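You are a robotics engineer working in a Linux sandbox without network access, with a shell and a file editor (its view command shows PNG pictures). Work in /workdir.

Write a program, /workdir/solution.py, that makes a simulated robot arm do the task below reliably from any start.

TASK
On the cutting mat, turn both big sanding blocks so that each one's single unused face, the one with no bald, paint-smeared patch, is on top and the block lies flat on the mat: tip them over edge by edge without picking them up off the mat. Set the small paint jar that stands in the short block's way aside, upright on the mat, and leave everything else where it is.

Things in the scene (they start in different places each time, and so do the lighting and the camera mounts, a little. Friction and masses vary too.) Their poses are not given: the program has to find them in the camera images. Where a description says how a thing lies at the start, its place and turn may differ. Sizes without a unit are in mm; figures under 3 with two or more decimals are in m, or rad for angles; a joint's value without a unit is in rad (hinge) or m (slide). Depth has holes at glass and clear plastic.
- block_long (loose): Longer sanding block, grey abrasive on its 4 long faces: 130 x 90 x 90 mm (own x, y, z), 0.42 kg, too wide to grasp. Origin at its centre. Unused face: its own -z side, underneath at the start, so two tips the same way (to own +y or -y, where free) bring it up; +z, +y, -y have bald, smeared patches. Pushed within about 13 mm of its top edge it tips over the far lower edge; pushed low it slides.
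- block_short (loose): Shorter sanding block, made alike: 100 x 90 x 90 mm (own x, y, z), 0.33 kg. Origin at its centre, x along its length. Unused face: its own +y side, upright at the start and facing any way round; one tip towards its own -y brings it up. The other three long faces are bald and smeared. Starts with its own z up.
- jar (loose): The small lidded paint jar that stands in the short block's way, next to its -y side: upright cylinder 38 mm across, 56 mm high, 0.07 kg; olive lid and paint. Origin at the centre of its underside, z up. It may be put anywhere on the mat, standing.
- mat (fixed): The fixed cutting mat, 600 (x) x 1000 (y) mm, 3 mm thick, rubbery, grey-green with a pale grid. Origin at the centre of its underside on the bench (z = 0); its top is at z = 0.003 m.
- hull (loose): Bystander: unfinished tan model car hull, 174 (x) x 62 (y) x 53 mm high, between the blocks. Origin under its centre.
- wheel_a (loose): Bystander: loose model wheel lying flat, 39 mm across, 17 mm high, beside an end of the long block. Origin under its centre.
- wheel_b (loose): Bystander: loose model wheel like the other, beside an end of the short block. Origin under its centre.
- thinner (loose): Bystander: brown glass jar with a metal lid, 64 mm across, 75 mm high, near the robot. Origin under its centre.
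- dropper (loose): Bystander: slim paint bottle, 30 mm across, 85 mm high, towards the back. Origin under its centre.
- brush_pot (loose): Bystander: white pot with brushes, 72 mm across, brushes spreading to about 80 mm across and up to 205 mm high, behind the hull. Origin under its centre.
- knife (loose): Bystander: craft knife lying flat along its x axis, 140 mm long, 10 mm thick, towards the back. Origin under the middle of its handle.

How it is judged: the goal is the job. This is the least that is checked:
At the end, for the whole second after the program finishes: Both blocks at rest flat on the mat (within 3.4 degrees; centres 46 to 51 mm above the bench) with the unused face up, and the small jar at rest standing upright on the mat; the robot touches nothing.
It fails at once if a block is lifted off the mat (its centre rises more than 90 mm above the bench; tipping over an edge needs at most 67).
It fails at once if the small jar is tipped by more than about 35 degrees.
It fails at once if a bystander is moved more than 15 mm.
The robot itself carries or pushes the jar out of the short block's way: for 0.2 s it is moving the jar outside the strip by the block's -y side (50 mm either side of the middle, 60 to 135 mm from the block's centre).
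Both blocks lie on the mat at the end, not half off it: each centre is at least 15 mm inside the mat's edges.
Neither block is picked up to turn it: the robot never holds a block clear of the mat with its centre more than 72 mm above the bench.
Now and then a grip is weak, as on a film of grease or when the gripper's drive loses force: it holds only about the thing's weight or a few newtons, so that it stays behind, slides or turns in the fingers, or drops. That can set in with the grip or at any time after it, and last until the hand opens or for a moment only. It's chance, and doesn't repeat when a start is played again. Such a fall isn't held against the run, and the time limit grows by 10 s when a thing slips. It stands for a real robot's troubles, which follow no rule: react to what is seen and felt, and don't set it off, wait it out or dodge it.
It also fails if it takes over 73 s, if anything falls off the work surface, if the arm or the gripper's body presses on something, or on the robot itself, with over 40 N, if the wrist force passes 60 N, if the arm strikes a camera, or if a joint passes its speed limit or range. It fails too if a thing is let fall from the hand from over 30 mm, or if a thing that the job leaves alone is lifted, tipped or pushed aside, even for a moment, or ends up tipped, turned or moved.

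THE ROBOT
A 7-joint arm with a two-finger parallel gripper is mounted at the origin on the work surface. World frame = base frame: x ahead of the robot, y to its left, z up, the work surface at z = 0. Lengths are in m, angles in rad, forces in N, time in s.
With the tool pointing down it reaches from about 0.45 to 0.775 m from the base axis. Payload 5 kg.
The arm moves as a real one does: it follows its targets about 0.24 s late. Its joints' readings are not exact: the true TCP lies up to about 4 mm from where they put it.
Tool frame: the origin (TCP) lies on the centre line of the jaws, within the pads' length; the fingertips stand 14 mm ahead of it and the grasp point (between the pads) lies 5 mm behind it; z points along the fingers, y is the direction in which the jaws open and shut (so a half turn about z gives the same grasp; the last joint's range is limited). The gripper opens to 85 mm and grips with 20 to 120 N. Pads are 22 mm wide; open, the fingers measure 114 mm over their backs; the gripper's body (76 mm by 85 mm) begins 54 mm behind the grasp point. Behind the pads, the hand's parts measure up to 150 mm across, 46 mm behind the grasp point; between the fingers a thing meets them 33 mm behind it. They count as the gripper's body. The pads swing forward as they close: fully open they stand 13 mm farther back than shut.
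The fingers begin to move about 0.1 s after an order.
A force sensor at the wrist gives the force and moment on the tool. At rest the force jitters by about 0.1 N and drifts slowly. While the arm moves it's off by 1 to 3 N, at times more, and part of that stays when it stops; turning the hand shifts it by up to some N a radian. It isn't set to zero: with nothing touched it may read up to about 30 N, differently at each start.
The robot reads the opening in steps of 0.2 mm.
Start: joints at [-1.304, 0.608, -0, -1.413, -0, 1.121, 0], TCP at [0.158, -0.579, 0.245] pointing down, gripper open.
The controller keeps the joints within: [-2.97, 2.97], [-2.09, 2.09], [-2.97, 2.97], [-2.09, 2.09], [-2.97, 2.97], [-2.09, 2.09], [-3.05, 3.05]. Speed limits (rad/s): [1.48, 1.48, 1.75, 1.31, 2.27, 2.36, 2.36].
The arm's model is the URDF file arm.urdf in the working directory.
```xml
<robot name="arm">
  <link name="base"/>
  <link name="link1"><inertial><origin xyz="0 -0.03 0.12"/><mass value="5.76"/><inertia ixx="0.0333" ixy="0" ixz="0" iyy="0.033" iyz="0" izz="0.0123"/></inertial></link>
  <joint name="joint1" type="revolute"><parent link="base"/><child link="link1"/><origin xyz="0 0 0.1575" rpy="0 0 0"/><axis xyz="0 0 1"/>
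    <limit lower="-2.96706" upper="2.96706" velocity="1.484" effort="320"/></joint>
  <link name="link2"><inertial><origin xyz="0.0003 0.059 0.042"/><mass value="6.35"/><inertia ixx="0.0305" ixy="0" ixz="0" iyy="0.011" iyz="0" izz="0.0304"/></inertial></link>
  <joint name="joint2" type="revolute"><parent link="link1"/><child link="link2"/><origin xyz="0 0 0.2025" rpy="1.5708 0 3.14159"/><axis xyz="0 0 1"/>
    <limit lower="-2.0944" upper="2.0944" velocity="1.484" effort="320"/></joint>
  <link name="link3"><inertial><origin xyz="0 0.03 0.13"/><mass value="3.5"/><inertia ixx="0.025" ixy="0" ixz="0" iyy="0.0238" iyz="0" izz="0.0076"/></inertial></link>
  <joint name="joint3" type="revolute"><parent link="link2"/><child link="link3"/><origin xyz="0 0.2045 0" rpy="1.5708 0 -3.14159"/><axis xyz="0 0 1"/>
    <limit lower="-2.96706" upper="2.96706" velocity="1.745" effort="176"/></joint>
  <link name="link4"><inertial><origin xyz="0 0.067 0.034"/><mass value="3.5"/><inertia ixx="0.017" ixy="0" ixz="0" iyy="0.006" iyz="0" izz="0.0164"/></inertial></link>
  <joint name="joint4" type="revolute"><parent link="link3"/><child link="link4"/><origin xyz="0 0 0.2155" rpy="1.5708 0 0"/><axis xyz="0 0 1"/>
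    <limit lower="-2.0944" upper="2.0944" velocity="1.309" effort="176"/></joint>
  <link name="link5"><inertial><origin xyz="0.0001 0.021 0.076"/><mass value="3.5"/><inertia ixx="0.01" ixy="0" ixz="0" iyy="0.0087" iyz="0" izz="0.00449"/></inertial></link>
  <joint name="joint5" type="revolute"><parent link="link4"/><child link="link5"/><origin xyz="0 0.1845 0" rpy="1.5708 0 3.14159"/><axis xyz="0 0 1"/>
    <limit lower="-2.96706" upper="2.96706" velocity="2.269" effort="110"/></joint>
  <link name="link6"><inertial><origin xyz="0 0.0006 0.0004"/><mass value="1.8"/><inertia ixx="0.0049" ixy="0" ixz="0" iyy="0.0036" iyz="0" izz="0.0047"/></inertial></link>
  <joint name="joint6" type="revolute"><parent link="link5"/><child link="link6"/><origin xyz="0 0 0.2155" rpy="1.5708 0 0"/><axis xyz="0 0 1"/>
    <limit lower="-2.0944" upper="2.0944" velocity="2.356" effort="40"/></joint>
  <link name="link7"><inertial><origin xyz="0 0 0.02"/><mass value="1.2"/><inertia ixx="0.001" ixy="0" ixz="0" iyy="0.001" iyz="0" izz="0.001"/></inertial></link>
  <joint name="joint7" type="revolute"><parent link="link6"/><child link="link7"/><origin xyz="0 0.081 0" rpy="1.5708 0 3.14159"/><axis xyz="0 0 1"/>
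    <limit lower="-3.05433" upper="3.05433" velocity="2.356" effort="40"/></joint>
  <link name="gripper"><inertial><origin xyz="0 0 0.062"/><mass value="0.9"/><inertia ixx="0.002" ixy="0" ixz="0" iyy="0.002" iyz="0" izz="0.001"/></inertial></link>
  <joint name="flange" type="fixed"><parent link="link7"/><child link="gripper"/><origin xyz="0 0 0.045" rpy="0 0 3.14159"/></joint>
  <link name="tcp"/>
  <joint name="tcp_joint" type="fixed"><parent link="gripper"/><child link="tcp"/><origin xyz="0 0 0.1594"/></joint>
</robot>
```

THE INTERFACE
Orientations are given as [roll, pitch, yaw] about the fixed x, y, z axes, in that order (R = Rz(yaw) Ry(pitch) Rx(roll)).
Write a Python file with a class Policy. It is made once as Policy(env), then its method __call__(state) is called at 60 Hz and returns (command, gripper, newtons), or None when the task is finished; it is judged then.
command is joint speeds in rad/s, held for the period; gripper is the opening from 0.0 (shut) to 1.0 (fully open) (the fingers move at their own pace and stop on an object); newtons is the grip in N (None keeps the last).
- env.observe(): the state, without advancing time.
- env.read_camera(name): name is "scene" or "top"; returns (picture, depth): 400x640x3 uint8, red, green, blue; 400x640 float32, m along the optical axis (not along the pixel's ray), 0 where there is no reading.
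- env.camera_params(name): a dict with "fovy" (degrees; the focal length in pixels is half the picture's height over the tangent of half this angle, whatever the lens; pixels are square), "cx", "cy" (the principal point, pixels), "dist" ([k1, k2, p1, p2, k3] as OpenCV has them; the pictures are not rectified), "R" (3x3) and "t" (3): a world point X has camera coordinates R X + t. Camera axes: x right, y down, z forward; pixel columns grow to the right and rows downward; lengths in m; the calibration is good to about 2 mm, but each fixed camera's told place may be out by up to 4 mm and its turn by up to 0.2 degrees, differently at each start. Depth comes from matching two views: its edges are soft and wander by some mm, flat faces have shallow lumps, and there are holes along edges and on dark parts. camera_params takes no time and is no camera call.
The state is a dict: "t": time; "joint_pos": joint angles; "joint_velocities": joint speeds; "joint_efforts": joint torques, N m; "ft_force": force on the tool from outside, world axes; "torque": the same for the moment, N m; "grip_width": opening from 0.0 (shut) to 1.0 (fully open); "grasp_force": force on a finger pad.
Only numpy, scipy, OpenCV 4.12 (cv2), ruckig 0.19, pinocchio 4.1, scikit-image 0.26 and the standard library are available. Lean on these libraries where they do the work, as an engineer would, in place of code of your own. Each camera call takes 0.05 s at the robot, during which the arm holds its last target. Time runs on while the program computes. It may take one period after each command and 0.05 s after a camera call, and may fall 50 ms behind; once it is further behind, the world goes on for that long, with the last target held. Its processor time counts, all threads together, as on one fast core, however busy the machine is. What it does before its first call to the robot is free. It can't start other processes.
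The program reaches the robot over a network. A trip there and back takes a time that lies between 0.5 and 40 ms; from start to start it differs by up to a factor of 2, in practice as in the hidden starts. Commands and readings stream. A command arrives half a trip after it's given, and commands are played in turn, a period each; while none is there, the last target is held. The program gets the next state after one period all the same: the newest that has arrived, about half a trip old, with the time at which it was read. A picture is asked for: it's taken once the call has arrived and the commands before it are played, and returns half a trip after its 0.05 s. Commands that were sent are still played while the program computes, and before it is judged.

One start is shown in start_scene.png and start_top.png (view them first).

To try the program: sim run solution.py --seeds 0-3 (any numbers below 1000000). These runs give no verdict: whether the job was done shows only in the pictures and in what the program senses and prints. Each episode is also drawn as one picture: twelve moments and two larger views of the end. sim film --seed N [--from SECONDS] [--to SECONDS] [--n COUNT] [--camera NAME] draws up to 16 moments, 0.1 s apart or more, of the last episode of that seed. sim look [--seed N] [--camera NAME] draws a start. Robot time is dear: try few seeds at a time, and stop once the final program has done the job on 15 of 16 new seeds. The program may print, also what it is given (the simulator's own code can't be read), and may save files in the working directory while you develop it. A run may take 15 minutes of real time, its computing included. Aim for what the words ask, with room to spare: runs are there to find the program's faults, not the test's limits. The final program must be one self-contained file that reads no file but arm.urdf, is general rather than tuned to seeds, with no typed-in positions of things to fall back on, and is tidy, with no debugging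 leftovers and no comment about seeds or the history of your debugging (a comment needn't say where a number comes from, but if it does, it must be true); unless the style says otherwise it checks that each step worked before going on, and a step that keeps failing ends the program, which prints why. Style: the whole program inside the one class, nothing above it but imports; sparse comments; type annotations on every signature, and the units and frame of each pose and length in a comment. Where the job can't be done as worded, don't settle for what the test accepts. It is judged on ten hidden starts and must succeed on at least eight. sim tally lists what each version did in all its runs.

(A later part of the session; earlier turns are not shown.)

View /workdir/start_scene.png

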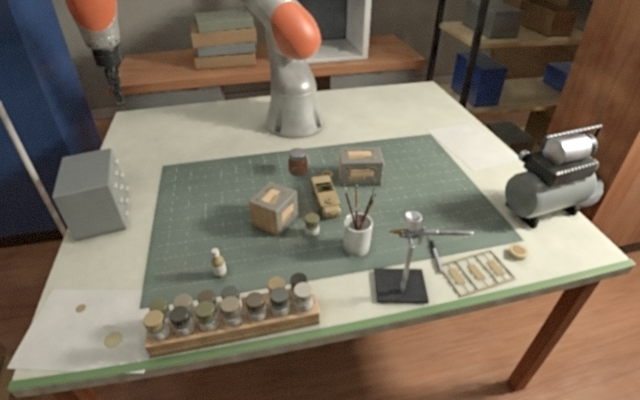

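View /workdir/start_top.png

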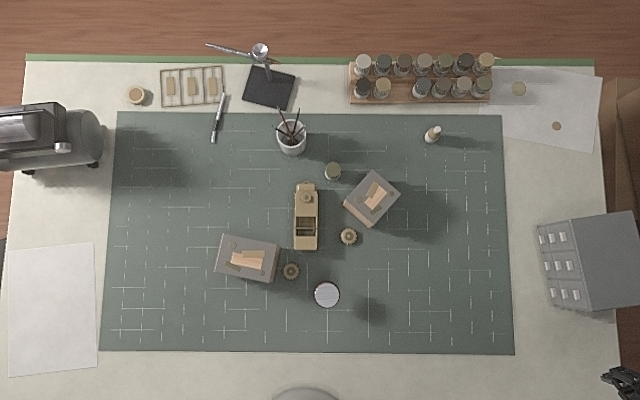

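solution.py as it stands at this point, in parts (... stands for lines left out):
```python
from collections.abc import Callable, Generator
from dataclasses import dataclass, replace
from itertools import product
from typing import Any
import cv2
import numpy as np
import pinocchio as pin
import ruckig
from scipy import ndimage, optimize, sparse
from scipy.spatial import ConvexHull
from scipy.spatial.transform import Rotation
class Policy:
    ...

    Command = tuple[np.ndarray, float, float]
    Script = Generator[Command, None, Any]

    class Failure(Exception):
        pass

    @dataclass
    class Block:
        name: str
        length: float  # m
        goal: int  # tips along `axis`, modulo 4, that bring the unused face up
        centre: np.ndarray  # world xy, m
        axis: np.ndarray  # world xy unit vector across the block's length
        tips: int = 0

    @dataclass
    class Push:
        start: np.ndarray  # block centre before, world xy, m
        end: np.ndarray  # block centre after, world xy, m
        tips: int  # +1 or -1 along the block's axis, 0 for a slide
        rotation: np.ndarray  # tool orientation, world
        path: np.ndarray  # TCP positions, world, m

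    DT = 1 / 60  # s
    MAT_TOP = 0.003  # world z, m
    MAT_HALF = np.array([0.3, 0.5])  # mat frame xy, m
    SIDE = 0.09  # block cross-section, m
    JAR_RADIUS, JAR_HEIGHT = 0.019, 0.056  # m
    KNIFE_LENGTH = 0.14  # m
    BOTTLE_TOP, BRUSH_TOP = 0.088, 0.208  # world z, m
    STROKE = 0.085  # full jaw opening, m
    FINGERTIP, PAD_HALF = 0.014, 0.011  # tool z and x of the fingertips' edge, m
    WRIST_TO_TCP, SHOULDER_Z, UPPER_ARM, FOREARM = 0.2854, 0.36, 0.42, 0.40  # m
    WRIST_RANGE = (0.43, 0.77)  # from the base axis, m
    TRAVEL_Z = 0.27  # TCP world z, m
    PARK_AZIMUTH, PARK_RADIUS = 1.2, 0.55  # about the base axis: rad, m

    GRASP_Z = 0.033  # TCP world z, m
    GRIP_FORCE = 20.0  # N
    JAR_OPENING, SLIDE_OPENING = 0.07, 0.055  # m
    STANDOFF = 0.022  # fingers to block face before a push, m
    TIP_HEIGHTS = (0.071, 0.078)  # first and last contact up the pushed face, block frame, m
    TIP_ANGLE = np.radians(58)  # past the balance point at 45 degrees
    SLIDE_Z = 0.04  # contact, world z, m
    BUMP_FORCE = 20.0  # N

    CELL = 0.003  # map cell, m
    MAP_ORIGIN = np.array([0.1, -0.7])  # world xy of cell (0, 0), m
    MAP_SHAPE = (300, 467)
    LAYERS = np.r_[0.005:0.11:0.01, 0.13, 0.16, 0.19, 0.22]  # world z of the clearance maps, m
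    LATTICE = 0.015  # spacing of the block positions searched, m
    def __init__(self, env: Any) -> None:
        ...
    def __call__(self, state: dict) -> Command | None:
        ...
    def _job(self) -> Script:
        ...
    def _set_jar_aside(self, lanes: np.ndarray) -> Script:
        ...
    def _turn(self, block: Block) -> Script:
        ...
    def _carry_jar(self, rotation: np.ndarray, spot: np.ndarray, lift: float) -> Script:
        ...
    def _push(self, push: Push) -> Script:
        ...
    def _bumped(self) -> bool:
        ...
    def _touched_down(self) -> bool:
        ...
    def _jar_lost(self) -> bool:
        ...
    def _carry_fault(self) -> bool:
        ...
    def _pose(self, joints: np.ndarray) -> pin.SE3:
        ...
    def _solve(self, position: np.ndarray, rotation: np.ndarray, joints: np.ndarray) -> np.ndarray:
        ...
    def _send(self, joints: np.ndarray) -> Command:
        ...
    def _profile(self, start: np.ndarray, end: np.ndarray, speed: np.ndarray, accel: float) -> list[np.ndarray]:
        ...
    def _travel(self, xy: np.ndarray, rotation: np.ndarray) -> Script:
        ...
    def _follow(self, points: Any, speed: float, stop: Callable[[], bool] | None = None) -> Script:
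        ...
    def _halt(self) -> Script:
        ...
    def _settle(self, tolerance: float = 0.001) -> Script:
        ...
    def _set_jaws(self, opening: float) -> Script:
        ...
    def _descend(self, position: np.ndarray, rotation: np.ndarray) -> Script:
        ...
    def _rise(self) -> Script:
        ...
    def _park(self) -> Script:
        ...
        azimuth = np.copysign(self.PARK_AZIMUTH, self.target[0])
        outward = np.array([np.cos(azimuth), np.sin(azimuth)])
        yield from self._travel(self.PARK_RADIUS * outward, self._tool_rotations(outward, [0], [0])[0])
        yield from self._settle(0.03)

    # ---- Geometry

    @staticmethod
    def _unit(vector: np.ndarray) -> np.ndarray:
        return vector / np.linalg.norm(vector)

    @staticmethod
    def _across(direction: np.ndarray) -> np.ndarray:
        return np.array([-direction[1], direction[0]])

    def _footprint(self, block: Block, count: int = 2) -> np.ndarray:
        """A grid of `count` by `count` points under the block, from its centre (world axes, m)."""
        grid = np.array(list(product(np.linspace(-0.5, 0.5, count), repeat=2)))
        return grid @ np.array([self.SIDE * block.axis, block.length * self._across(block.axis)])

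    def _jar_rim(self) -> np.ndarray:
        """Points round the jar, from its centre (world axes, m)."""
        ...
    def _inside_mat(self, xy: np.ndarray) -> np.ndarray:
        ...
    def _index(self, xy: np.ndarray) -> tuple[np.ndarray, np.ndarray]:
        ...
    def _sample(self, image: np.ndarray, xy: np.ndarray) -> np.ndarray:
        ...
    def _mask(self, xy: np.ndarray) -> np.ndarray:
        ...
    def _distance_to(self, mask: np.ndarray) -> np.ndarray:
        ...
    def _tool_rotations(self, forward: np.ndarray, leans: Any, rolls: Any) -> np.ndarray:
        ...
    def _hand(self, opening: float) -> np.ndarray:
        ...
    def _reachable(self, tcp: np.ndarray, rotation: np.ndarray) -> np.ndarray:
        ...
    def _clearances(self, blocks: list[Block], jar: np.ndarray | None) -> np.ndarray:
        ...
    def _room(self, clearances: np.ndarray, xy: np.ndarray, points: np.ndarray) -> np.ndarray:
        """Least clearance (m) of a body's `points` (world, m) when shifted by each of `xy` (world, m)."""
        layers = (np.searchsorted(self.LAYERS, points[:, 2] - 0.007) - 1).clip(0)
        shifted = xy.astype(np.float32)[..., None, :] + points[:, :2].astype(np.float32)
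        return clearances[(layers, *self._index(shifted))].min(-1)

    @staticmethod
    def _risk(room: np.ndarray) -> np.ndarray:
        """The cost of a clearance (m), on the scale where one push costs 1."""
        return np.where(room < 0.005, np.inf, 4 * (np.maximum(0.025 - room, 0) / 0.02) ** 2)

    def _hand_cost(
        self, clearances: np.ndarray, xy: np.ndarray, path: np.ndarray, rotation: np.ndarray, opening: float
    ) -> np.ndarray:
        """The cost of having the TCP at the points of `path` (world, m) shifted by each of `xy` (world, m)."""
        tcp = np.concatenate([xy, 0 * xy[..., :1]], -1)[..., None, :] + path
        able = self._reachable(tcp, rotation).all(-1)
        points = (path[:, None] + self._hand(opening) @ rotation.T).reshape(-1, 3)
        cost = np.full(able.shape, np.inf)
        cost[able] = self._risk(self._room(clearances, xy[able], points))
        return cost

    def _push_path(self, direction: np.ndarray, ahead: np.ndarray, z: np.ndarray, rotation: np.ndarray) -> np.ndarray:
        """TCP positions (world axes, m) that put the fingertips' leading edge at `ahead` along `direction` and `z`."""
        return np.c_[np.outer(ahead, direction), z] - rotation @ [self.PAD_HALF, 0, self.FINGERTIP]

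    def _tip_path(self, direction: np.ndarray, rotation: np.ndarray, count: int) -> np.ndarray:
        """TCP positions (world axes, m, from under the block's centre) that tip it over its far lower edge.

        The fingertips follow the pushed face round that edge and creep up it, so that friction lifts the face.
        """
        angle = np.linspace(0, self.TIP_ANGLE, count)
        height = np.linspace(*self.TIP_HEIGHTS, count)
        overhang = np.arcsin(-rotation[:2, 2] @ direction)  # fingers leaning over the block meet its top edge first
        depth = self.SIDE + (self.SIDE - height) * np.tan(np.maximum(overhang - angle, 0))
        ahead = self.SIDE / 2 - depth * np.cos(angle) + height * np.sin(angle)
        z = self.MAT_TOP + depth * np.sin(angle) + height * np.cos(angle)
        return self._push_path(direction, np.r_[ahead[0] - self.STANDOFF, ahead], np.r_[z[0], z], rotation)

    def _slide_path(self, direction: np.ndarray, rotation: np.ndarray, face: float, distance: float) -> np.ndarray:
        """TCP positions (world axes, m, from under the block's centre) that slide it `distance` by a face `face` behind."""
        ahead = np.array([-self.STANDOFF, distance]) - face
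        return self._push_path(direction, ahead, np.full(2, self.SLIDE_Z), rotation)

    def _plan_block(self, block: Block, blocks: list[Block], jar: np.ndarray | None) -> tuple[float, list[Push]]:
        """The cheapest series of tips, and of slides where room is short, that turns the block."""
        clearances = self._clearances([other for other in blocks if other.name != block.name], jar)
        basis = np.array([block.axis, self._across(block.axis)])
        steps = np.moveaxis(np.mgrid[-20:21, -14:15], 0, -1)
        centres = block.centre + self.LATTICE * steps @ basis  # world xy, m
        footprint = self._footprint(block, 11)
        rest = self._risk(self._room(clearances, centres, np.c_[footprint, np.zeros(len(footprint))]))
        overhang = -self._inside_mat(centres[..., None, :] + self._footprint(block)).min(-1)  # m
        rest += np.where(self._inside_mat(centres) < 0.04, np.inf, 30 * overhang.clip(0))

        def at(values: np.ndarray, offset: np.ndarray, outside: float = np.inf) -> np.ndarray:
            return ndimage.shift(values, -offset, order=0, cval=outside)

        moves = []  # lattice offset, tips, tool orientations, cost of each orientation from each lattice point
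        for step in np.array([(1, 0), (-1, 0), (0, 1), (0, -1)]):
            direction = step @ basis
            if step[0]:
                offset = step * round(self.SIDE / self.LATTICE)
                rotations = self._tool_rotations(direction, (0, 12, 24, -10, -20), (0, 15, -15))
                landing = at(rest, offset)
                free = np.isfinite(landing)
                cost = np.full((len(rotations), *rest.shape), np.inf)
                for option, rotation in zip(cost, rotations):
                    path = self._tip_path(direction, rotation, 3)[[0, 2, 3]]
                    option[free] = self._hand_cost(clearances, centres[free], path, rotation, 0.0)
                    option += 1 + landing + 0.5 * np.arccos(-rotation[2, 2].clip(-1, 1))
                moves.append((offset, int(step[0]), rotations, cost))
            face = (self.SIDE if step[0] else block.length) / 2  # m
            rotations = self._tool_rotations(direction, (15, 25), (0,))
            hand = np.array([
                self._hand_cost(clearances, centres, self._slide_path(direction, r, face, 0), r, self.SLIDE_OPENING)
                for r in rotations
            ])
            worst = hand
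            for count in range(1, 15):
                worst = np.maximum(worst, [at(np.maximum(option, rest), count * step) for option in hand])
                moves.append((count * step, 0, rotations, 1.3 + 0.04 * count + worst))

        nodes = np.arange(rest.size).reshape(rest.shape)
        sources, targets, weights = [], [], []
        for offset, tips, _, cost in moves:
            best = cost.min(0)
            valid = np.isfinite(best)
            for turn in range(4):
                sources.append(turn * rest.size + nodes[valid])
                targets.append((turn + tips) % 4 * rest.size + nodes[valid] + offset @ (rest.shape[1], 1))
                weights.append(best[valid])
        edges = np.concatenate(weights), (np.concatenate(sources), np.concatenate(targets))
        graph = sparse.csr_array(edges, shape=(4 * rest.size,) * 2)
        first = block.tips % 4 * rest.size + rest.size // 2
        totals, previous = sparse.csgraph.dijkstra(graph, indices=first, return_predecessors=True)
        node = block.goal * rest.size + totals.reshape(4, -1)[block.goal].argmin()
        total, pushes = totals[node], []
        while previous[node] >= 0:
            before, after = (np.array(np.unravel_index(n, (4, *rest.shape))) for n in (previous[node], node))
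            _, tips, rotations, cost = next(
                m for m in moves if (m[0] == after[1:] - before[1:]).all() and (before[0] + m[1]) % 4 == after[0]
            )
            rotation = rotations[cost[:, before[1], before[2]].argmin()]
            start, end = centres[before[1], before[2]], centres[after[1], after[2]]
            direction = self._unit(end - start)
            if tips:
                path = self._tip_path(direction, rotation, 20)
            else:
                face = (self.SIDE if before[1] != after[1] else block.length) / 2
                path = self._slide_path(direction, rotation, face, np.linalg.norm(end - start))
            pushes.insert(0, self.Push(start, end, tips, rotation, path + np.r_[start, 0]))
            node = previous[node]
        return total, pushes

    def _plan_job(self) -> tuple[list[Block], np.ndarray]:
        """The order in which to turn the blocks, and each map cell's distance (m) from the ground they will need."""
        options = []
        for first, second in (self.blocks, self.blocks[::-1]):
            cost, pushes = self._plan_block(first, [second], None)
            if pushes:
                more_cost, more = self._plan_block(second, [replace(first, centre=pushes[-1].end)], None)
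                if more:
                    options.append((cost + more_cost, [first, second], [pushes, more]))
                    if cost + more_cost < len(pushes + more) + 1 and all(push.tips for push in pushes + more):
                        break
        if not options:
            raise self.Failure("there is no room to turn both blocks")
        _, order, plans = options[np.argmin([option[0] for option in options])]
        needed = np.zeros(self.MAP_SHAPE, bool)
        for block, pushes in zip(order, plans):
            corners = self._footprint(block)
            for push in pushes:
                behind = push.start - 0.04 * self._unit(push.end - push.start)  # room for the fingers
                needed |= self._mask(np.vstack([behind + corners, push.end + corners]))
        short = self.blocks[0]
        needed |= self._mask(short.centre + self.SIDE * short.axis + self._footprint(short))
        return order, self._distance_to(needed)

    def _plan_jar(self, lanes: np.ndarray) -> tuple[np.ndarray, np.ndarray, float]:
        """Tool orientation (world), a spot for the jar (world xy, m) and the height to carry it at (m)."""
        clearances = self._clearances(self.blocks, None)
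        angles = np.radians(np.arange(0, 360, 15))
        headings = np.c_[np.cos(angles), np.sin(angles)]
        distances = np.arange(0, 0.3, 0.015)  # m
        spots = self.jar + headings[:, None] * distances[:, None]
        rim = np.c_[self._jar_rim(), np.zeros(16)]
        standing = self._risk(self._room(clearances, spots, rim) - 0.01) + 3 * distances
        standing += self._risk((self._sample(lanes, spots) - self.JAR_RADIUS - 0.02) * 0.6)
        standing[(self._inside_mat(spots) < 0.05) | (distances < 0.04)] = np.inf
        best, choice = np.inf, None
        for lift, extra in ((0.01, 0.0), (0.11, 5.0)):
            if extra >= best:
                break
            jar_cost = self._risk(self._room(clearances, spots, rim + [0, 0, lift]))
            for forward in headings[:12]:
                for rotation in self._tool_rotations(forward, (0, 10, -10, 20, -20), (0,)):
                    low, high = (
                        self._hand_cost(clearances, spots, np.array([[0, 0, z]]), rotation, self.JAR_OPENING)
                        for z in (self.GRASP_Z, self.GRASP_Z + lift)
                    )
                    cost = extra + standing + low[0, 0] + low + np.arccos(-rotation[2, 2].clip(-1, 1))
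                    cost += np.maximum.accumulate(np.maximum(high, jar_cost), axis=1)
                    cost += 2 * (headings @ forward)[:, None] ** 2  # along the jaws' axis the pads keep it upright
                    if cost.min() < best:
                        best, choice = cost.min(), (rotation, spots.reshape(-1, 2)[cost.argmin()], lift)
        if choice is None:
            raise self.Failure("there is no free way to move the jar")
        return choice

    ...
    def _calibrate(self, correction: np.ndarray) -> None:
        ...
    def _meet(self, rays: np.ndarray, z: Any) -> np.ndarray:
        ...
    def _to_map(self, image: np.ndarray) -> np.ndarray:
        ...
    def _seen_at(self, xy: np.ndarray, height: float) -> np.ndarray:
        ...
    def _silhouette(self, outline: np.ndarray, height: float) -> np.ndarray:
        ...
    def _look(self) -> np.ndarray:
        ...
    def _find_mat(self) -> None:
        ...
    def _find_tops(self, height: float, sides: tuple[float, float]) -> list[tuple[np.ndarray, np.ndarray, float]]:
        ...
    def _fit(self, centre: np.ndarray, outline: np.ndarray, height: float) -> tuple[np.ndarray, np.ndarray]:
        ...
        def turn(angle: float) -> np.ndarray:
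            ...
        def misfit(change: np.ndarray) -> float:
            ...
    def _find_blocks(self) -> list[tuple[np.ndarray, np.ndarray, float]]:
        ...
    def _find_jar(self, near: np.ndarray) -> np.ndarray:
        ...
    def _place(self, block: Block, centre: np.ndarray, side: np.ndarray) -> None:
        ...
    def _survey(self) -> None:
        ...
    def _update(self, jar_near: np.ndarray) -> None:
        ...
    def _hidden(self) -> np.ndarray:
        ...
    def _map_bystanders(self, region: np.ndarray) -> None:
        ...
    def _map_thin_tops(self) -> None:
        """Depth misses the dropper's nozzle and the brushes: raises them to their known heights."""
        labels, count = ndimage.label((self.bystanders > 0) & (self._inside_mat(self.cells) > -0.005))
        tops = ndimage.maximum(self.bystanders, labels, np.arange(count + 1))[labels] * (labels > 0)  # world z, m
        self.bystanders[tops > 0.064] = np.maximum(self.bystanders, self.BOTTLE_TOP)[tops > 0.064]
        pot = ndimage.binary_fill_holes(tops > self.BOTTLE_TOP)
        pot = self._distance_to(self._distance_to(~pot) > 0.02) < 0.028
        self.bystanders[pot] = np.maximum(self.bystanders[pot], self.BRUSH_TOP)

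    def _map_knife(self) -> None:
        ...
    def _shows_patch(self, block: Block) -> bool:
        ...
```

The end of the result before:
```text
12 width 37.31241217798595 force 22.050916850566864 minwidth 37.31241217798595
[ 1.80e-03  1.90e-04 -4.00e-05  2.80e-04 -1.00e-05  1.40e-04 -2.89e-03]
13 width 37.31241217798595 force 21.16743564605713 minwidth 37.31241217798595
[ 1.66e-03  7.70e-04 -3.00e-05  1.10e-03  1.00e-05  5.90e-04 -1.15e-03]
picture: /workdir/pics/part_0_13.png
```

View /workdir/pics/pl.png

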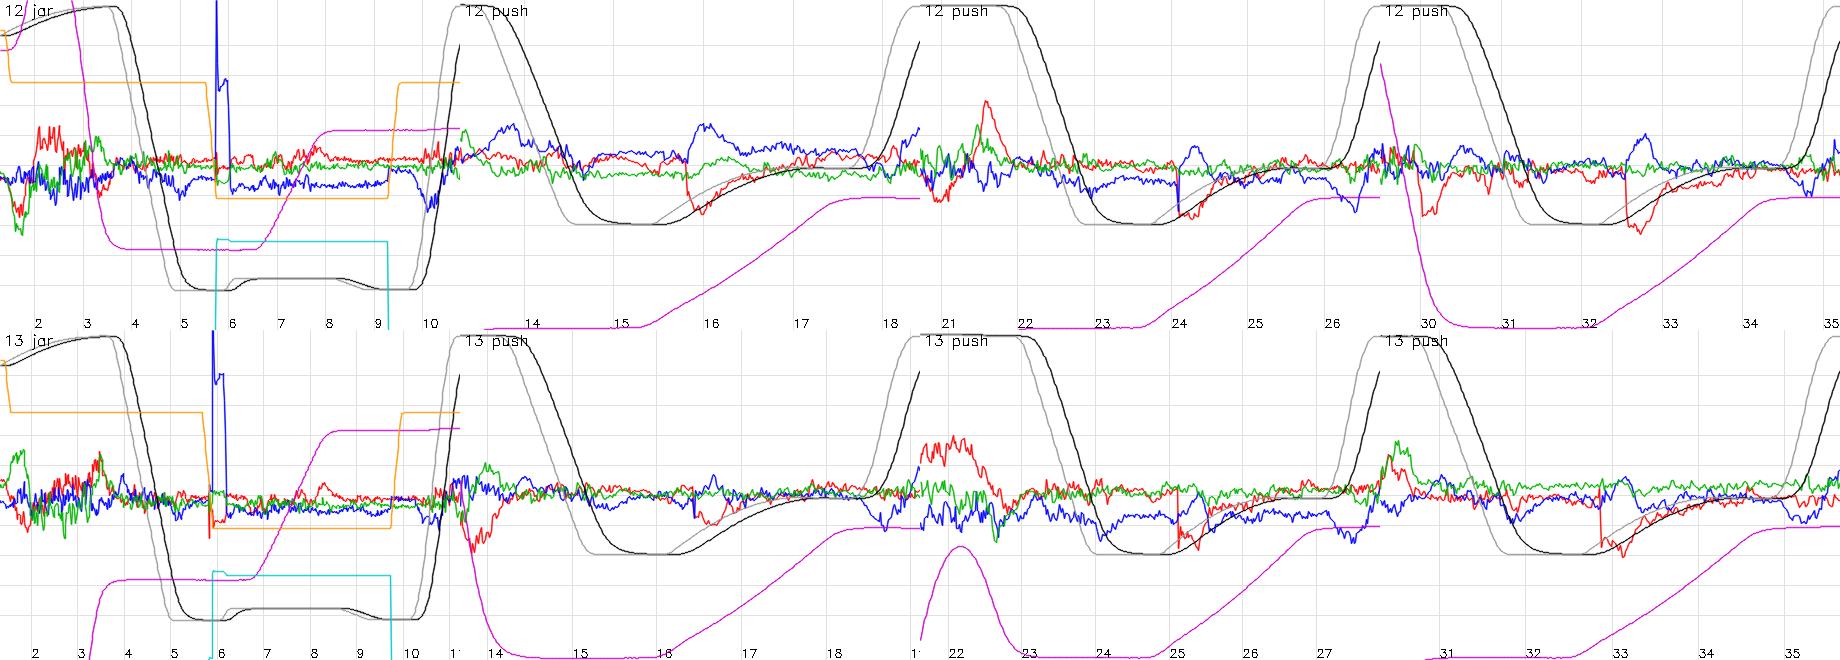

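```bash
cd /workdir; cat > e2.py <<'E'
exec(open('ed.py').read())
a=s.index("    def _push_path("); b=s.index("    def _plan_job(")
s=s[:a]+'''    def _push_path(self, direction: np.ndarray, ahead: np.ndarray, z: np.ndarray, rotation: np.ndarray) -> np.ndarray:
        """TCP positions (world axes, m) that put the fingertips' leading edge at `ahead` along `direction` and `z`."""
        return np.c_[np.outer(ahead, direction), z] - rotation @ [self.PAD_HALF, 0, self.FINGERTIP]

    def _tip_path(self, direction: np.ndarray, rotation: np.ndarray, standoff: float) -> np.ndarray:
        """TCP positions (world axes, m, from under the block's centre) that tip it over its far lower edge.

        The fingertips start `standoff` (m) from the near face, then follow it round that edge while creeping up it.
        """
        angle = np.linspace(0, self.TIP_ANGLE, 20)
        height = np.linspace(*self.TIP_HEIGHTS, 20)
        overhang = np.arcsin(-rotation[:2, 2] @ direction)  # fingers leaning over the block meet its top edge first
        depth = self.SIDE + (self.SIDE - height) * np.tan(np.maximum(overhang - angle, 0))
        ahead = self.SIDE / 2 - depth * np.cos(angle) + height * np.sin(angle)
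        z = self.MAT_TOP + depth * np.sin(angle) + height * np.cos(angle)
        return self._push_path(direction, np.r_[ahead[0] - standoff, ahead], np.r_[z[0], z], rotation)

    def _tip_move(
        self, clearances: np.ndarray, centres: np.ndarray, rest: np.ndarray, step: np.ndarray, direction: np.ndarray
    ) -> Move:
        """A tip along `direction` from each of `centres` (world xy, m), each with the hand pose that suits it."""
        offset = step * round(self.SIDE / self.LATTICE)
        landing = self._ahead(rest, offset)
        options = [
            (0.6 * self._tilt(rotation) + extra + 20 * abs(side), rotation, standoff, side)
            for rotation in self._tool_rotations(direction, (0, 12, 24, -10, -20, -30), (0, 15, -15))
            for standoff, extra in ((self.STANDOFF, 0.0), (0.6 * self.STANDOFF, 0.8))
            for side in (0.0, 0.025, -0.025)  # contact off the middle of the face, m
        ]
        cost, choice, hands = np.full(rest.shape, np.inf), np.zeros(rest.shape, int), []
        for index in np.argsort([option[0] for option in options]):
            base, rotation, standoff, side = options[index]
            path = self._tip_path(direction, rotation, standoff) + np.r_[side * self._across(direction), 0]
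            wanting = np.isfinite(landing) & (cost > base + 0.05)
            trial = np.full(rest.shape, np.inf)
            trial[wanting] = base + self._hand_cost(clearances, centres[wanting], path[::10], rotation, 0.0)
            choice[trial < cost] = len(hands)
            cost = np.minimum(cost, trial)
            hands.append((rotation, path))
        return self.Move(offset, int(step[0]), 1 + landing + cost, choice, hands)

    def _slide_moves(
        self, clearances: np.ndarray, centres: np.ndarray, rest: np.ndarray, step: np.ndarray, face: np.ndarray
    ) -> list[Move]:
        """Slides of every length from each of `centres` (world xy, m), pushing low with spread fingers.

        `face` leads from the middle of the pushed face to the block's centre (world axes, m).
        """
        direction = self._unit(face)
        rotations = self._tool_rotations(direction, (15, 25), (0,))
        ahead = np.array([-self.STANDOFF, 0]) - np.linalg.norm(face)  # m
        paths = [self._push_path(direction, ahead, np.full(2, self.SLIDE_Z), rotation) for rotation in rotations]
        hand = [self._hand_cost(clearances, centres, p, r, self.SLIDE_OPENING) for r, p in zip(rotations, paths)]
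        worst, moves = np.array(hand), []
        for count in range(1, 17):
            worst = np.maximum(worst, [self._ahead(np.maximum(option, rest), count * step) for option in hand])
            travel = np.outer([0, count * self.LATTICE], np.r_[direction, 0])  # world, m
            hands = [(rotation, path + travel) for rotation, path in zip(rotations, paths)]
            moves.append(self.Move(count * step, 0, 1.4 + 0.04 * count + worst.min(0), worst.argmin(0), hands))
        return moves

    @staticmethod
    def _ahead(cost: np.ndarray, offset: np.ndarray) -> np.ndarray:
        """For each lattice point, the cost `offset` steps further on."""
        return ndimage.shift(cost, -offset, order=0, cval=np.inf)

    def _plan_block(self, block: Block, blocks: list[Block], jar: np.ndarray | None) -> tuple[float, list[Push]]:
        """The cheapest series of tips, and of slides where room is short, that turns the block, with its cost."""
        clearances = self._clearances([other for other in blocks if other.name != block.name], jar)
        cost, pushes = self._search(block, clearances, 0)
        if cost > len(pushes) + 1.4:
            return self._search(block, clearances, 16)
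        return cost, pushes

    def _search(self, block: Block, clearances: np.ndarray, width: int) -> tuple[float, list[Push]]:
        """Shortest path over the block's tip count and its places on a lattice `width` steps to either side."""
        basis = np.array([block.axis, self._across(block.axis)])
        centres = block.centre + self.LATTICE * np.moveaxis(np.mgrid[-18:19, -width : width + 1], 0, -1) @ basis
        footprint = self._footprint(block, 11)
        rest = self._risk(self._room(clearances, centres, np.c_[footprint, np.zeros(len(footprint))]), 0.02)
        overhang = -self._inside_mat(centres[..., None, :] + self._footprint(block)).min(-1)  # m
        rest += np.where(self._inside_mat(centres) < 0.04, np.inf, 30 * overhang.clip(0))
        moves = []
        for step in np.array([(1, 0), (-1, 0), (0, 1), (0, -1)]):
            if step[0]:
                moves.append(self._tip_move(clearances, centres, rest, step, step @ basis))
            if width:
                face = step * [self.SIDE / 2, block.length / 2] @ basis
                moves += self._slide_moves(clearances, centres, rest, step, face)

        edges = []  # from node, to node, cost, move
        for (index, move), tips in product(enumerate(moves), range(4)):
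            cells = np.flatnonzero(np.isfinite(move.cost))
            reached = (tips + move.tips) % 4 * rest.size + cells + move.offset @ (rest.shape[1], 1)
            edges.append((tips * rest.size + cells, reached, move.cost.flat[cells], np.full(len(cells), index)))
        sources, targets, costs, indices = map(np.concatenate, zip(*edges))
        graph = sparse.csr_array((costs, (sources, targets)), shape=(4 * rest.size,) * 2)
        first = block.tips % 4 * rest.size + rest.size // 2
        totals, previous = sparse.csgraph.dijkstra(graph, indices=first, return_predecessors=True)
        node = block.goal * rest.size + totals.reshape(4, -1)[block.goal].argmin()
        total, pushes = totals[node], []
        while previous[node] >= 0:
            move = moves[indices[(sources == previous[node]) & (targets == node)][0]]
            cell = previous[node] % rest.size
            start, end = centres.reshape(-1, 2)[[cell, node % rest.size]]
            rotation, path = move.hands[move.choice.flat[cell]]
            pushes.insert(0, self.Push(start, end, move.tips, rotation, path + np.r_[start, 0]))
            node = previous[node]
        return total, pushes

'''+s[b:]
rep('''    DT = 1 / 60''','''    @dataclass
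    class Move:
        offset: np.ndarray  # lattice steps
        tips: int
        cost: np.ndarray  # from each lattice point
        choice: np.ndarray  # which of `hands` to use from each lattice point
        hands: list[tuple[np.ndarray, np.ndarray]]  # tool orientation and TCP path from under the block; world axes, m

    DT = 1 / 60''')
rep('''    def _risk(room: np.ndarray) -> np.ndarray:
        """The cost of a clearance (m), on the scale where one push costs 1."""
        return np.where(room < 0.005, np.inf, 4 * (np.maximum(0.025 - room, 0) / 0.02) ** 2)''','''    def _risk(room: np.ndarray, ample: float) -> np.ndarray:
        """The cost of a clearance (m) that is less than `ample` (m), on the scale where one tip costs 1."""
        return np.where(room < 0.003, np.inf, 6 * np.maximum(1 - room / ample, 0) ** 2)''')
rep("self._risk(self._room(clearances, xy[able], points))","self._risk(self._room(clearances, xy[able], points), 0.024)")
rep("self._risk(self._room(clearances, spots, rim) - 0.01) +","self._risk(self._room(clearances, spots, rim) - 0.01, 0.025) +")
rep("self._risk((self._sample(lanes, spots) - self.JAR_RADIUS - 0.02) * 0.6)","self._risk(self._sample(lanes, spots) - self.JAR_RADIUS - 0.025, 0.035)")
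rep("rim + [0, 0, lift]))","rim + [0, 0, lift]), 0.02)")
rep("+ low + np.arccos(-rotation[2, 2].clip(-1, 1))","+ low + self._tilt(rotation)")
rep("(0, 10, -10, 20, -20), (0,)","(0, 10, -10, 20, -20, 30, -30), (0,)")
rep("(0.11, 5.0)","(0.11, 12.0)")
rep('''    def _footprint(self''','''    @staticmethod
    def _tilt(rotation: np.ndarray) -> float:
        """Angle (rad) of a tool orientation (world) from straight down."""
        return np.arccos(np.clip(-rotation[2, 2], -1, 1))

    def _footprint(self''')
rep("GRASP_Z = 0.033","GRASP_Z = 0.044")
rep("STANDOFF = 0.022","STANDOFF = 0.02")
rep("> 0.02) < 0.028","> 0.02) < 0.025")
open('solution.py','w').write(s)
E
python e2.py; export OMP_NUM_THREADS=1 OPENBLAS_NUM_THREADS=1; python off.py
```

View /workdir/pics/all.png

```text
0 jar 0.110 0.013 r0.43 tilt 10 lift 0.01 patch [1, 1] mat [0.503 0.   ] | short 1.00 T(0) | long 2.00 T(0) T(0) [0.55 0.14 0.17]
1 jar 0.115 -0.019 r0.47 tilt 0 lift 0.01 patch [1, 1] mat [0.501 0.   ] | short 1.00 T(0) | long 2.00 T(0) T(0) [0.64 0.13 0.12]
2 jar 0.116 -0.003 r0.53 tilt 0 lift 0.01 patch [1, 1] mat [0.503 0.002] | short 1.00 T(0) | long 2.00 T(0) T(0) [0.55 0.13 0.13]
3 jar 0.107 0.021 r0.54 tilt 10 lift 0.01 patch [1, 1] mat [0.505 0.   ] | short 1.98 T(15) | long 2.00 T(0) T(0) [0.44 0.1  0.13]
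4 jar 0.108 0.024 r0.65 tilt 0 lift 0.01 patch [1, 1] mat [0.499 0.001] | short 1.82 T(0) | long 2.00 T(0) T(0) [0.45 0.1  0.13]
5 jar 0.121 -0.024 r0.58 tilt 0 lift 0.01 patch [1, 1] mat [0.499 0.003] | short 1.00 T(0) | long 2.01 T(0) T(0) [0.43 0.11 0.12]
6 jar 0.115 -0.006 r0.72 tilt 0 lift 0.01 patch [1, 1] mat [0.497 0.   ] | short 1.00 T(0) | long 2.16 T(15) T(0) [0.48 0.14 0.17]
7 jar 0.117 -0.010 r0.66 tilt 0 lift 0.01 patch [1, 1] mat [ 0.502 -0.001] | short 1.00 T(0) | long 2.16 T(0) T(15) [0.58 0.13 0.23]
8 jar 0.112 0.001 r0.46 tilt 0 lift 0.01 patch [1, 1] mat [0.508 0.002] | short 1.37 T(0) | long 2.16 T(15) T(0) [0.53 0.11 0.12]
9 jar 0.106 0.019 r0.68 tilt 0 lift 0.01 patch [1, 1] mat [ 0.502 -0.005] | short 1.00 T(0) | long 8.89 S0.075(15) T(0) S0.090(15) T(0) [0.53 0.54 0.22]
10 jar 0.114 -0.003 r0.52 tilt 0 lift 0.01 patch [1, 1] mat [0.5   0.002] | short 1.00 T(0) | long 2.29 T(15) T(10) [0.59 0.1  0.12]
12 jar 0.122 0.020 r0.45 tilt 0 lift 0.01 patch [1, 1] mat [ 0.5   -0.001] | short 1.00 T(0) | long 2.00 T(0) T(0) [0.45 0.12 0.13]
13 jar 0.118 0.021 r0.44 tilt 0 lift 0.01 patch [1, 1] mat [0.5   0.002] | short 1.00 T(0) | long 2.00 T(0) T(0) [0.59 0.17 0.14]
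14 jar 0.108 0.000 r0.54 tilt 0 lift 0.01 patch [1, 1] mat [0.498 0.005] | short 1.00 T(0) | long 2.00 T(0) T(0) [0.65 0.11 0.19]
15 jar 0.107 0.025 r0.46 tilt 30 lift 0.01 patch [1, 1] mat [0.503 0.   ] | short 1.00 T(0) | long 2.10 T(10) T(0) [0.6  0.11 0.17]
16 jar 0.118 0.008 r0.65 tilt 0 lift 0.01 patch [1, 1] mat [ 0.498 -0.001] | short 1.00 T(0) | long 2.00 T(0) T(0) [0.73 0.12 0.22]
17 jar 0.117 -0.024 r0.59 tilt 0 lift 0.01 patch [1, 1] mat [0.499 0.003] | short 1.00 T(0) | long 2.00 T(0) T(0) [0.8  0.15 0.2 ]
18 jar 0.114 -0.016 r0.66 tilt 0 lift 0.01 patch [1, 1] mat [ 0.5   -0.001] | short 2.44 S0.015(15) T(0) | long 3.69 S0.060(15) T(10) T(0) [0.69 0.65 0.13]
19 jar 0.104 0.019 r0.68 tilt 0 lift 0.01 patch [1, 1] mat [0.504 0.001] | short 12.14 S0.045(15) T(33) | long 2.00 T(0) T(0) [0.65 0.67 0.16]
20 jar 0.108 -0.003 r0.52 tilt 0 lift 0.01 patch [1, 1] mat [0.503 0.   ] | short 3.30 T(15) | long 6.24 S0.090(15) T(0) S0.075(15) T(0) [0.56 0.85 0.12]
21 jar 0.119 0.010 r0.48 tilt 0 lift 0.01 patch [1, 1] mat [0.504 0.   ] | short 1.00 T(0) | long 3.50 T(0) S0.030(15) T(0) [0.47 0.52 0.21]
22 jar 0.110 0.006 r0.60 tilt 0 lift 0.01 patch [1, 1] mat [ 0.498 -0.004] | short 1.10 T(10) | long 2.13 T(0) T(12) [0.6  0.15 0.18]
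23 jar 0.114 0.003 r0.47 tilt 0 lift 0.01 patch [1, 1] mat [ 0.501 -0.004] | short 1.00 T(0) | long 2.00 T(0) T(0) [0.64 0.15 0.17]
24 jar 0.109 0.012 r0.44 tilt 0 lift 0.01 patch [1, 1] mat [0.499 0.004] | short 1.00 T(0) | long 3.58 S0.030(15) T(10) T(0) [0.62 0.61 0.16]
25 jar 0.108 -0.013 r0.54 tilt 10 lift 0.01 patch [1, 1] mat [0.501 0.   ] | short 1.25 T(15) | long 2.19 T(18) T(0) [0.66 0.15 0.2 ]
26 jar 0.113 -0.023 r0.65 tilt 10 lift 0.01 patch [1, 1] mat [ 0.498 -0.002] | short 1.00 T(0) | long 2.00 T(0) T(0) [0.62 0.16 0.16]
27 jar 0.116 0.018 r0.48 tilt 0 lift 0.01 patch [1, 1] mat [0.504 0.003] | short 1.00 T(0) | long 2.32 T(25) T(0) [0.54 0.14 0.2 ]
28 jar 0.116 0.016 r0.47 tilt 0 lift 0.01 patch [1, 1] mat [0.5   0.003] | short 1.00 T(0) | long 2.00 T(0) T(0) [0.72 0.1  0.11]
29 jar 0.108 -0.009 r0.43 tilt 20 lift 0.01 patch [1, 1] mat [0.502 0.001] | short 1.00 T(0) | long 2.00 T(0) T(0) [0.68 0.18 0.2 ]
30 jar 0.118 0.002 r0.55 tilt 0 lift 0.01 patch [1, 1] mat [ 0.497 -0.002] | short 1.82 T(0) | long 2.00 T(0) T(0) [0.6  0.12 0.16]
31 jar 0.110 -0.017 r0.54 tilt 0 lift 0.01 patch [1, 1] mat [ 0.504 -0.001] | short 1.00 T(0) | long 2.10 T(10) T(0) [0.64 0.12 0.15]
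32 jar 0.115 -0.005 r0.70 tilt 0 lift 0.01 patch [1, 1] mat [0.503 0.003] | short 1.00 T(0) | long 2.80 T(10) T(0) [0.62 0.19 0.18]
33 jar 0.119 -0.005 r0.55 tilt 0 lift 0.01 patch [1, 1] mat [0.502 0.002] | short 1.00 T(0) | long 2.00 T(0) T(0) [0.66 0.13 0.18]
34 jar 0.104 0.024 r0.68 tilt 30 lift 0.01 patch [1, 1] mat [ 0.497 -0.001] | short 1.14 T(12) | long 2.28 T(12) T(15) [0.6  0.15 0.11]
35 jar 0.108 0.019 r0.56 tilt 0 lift 0.01 patch [1, 1] mat [ 0.501 -0.001] | short 1.10 T(10) | long 2.00 T(0) T(0) [0.59 0.11 0.17]
```

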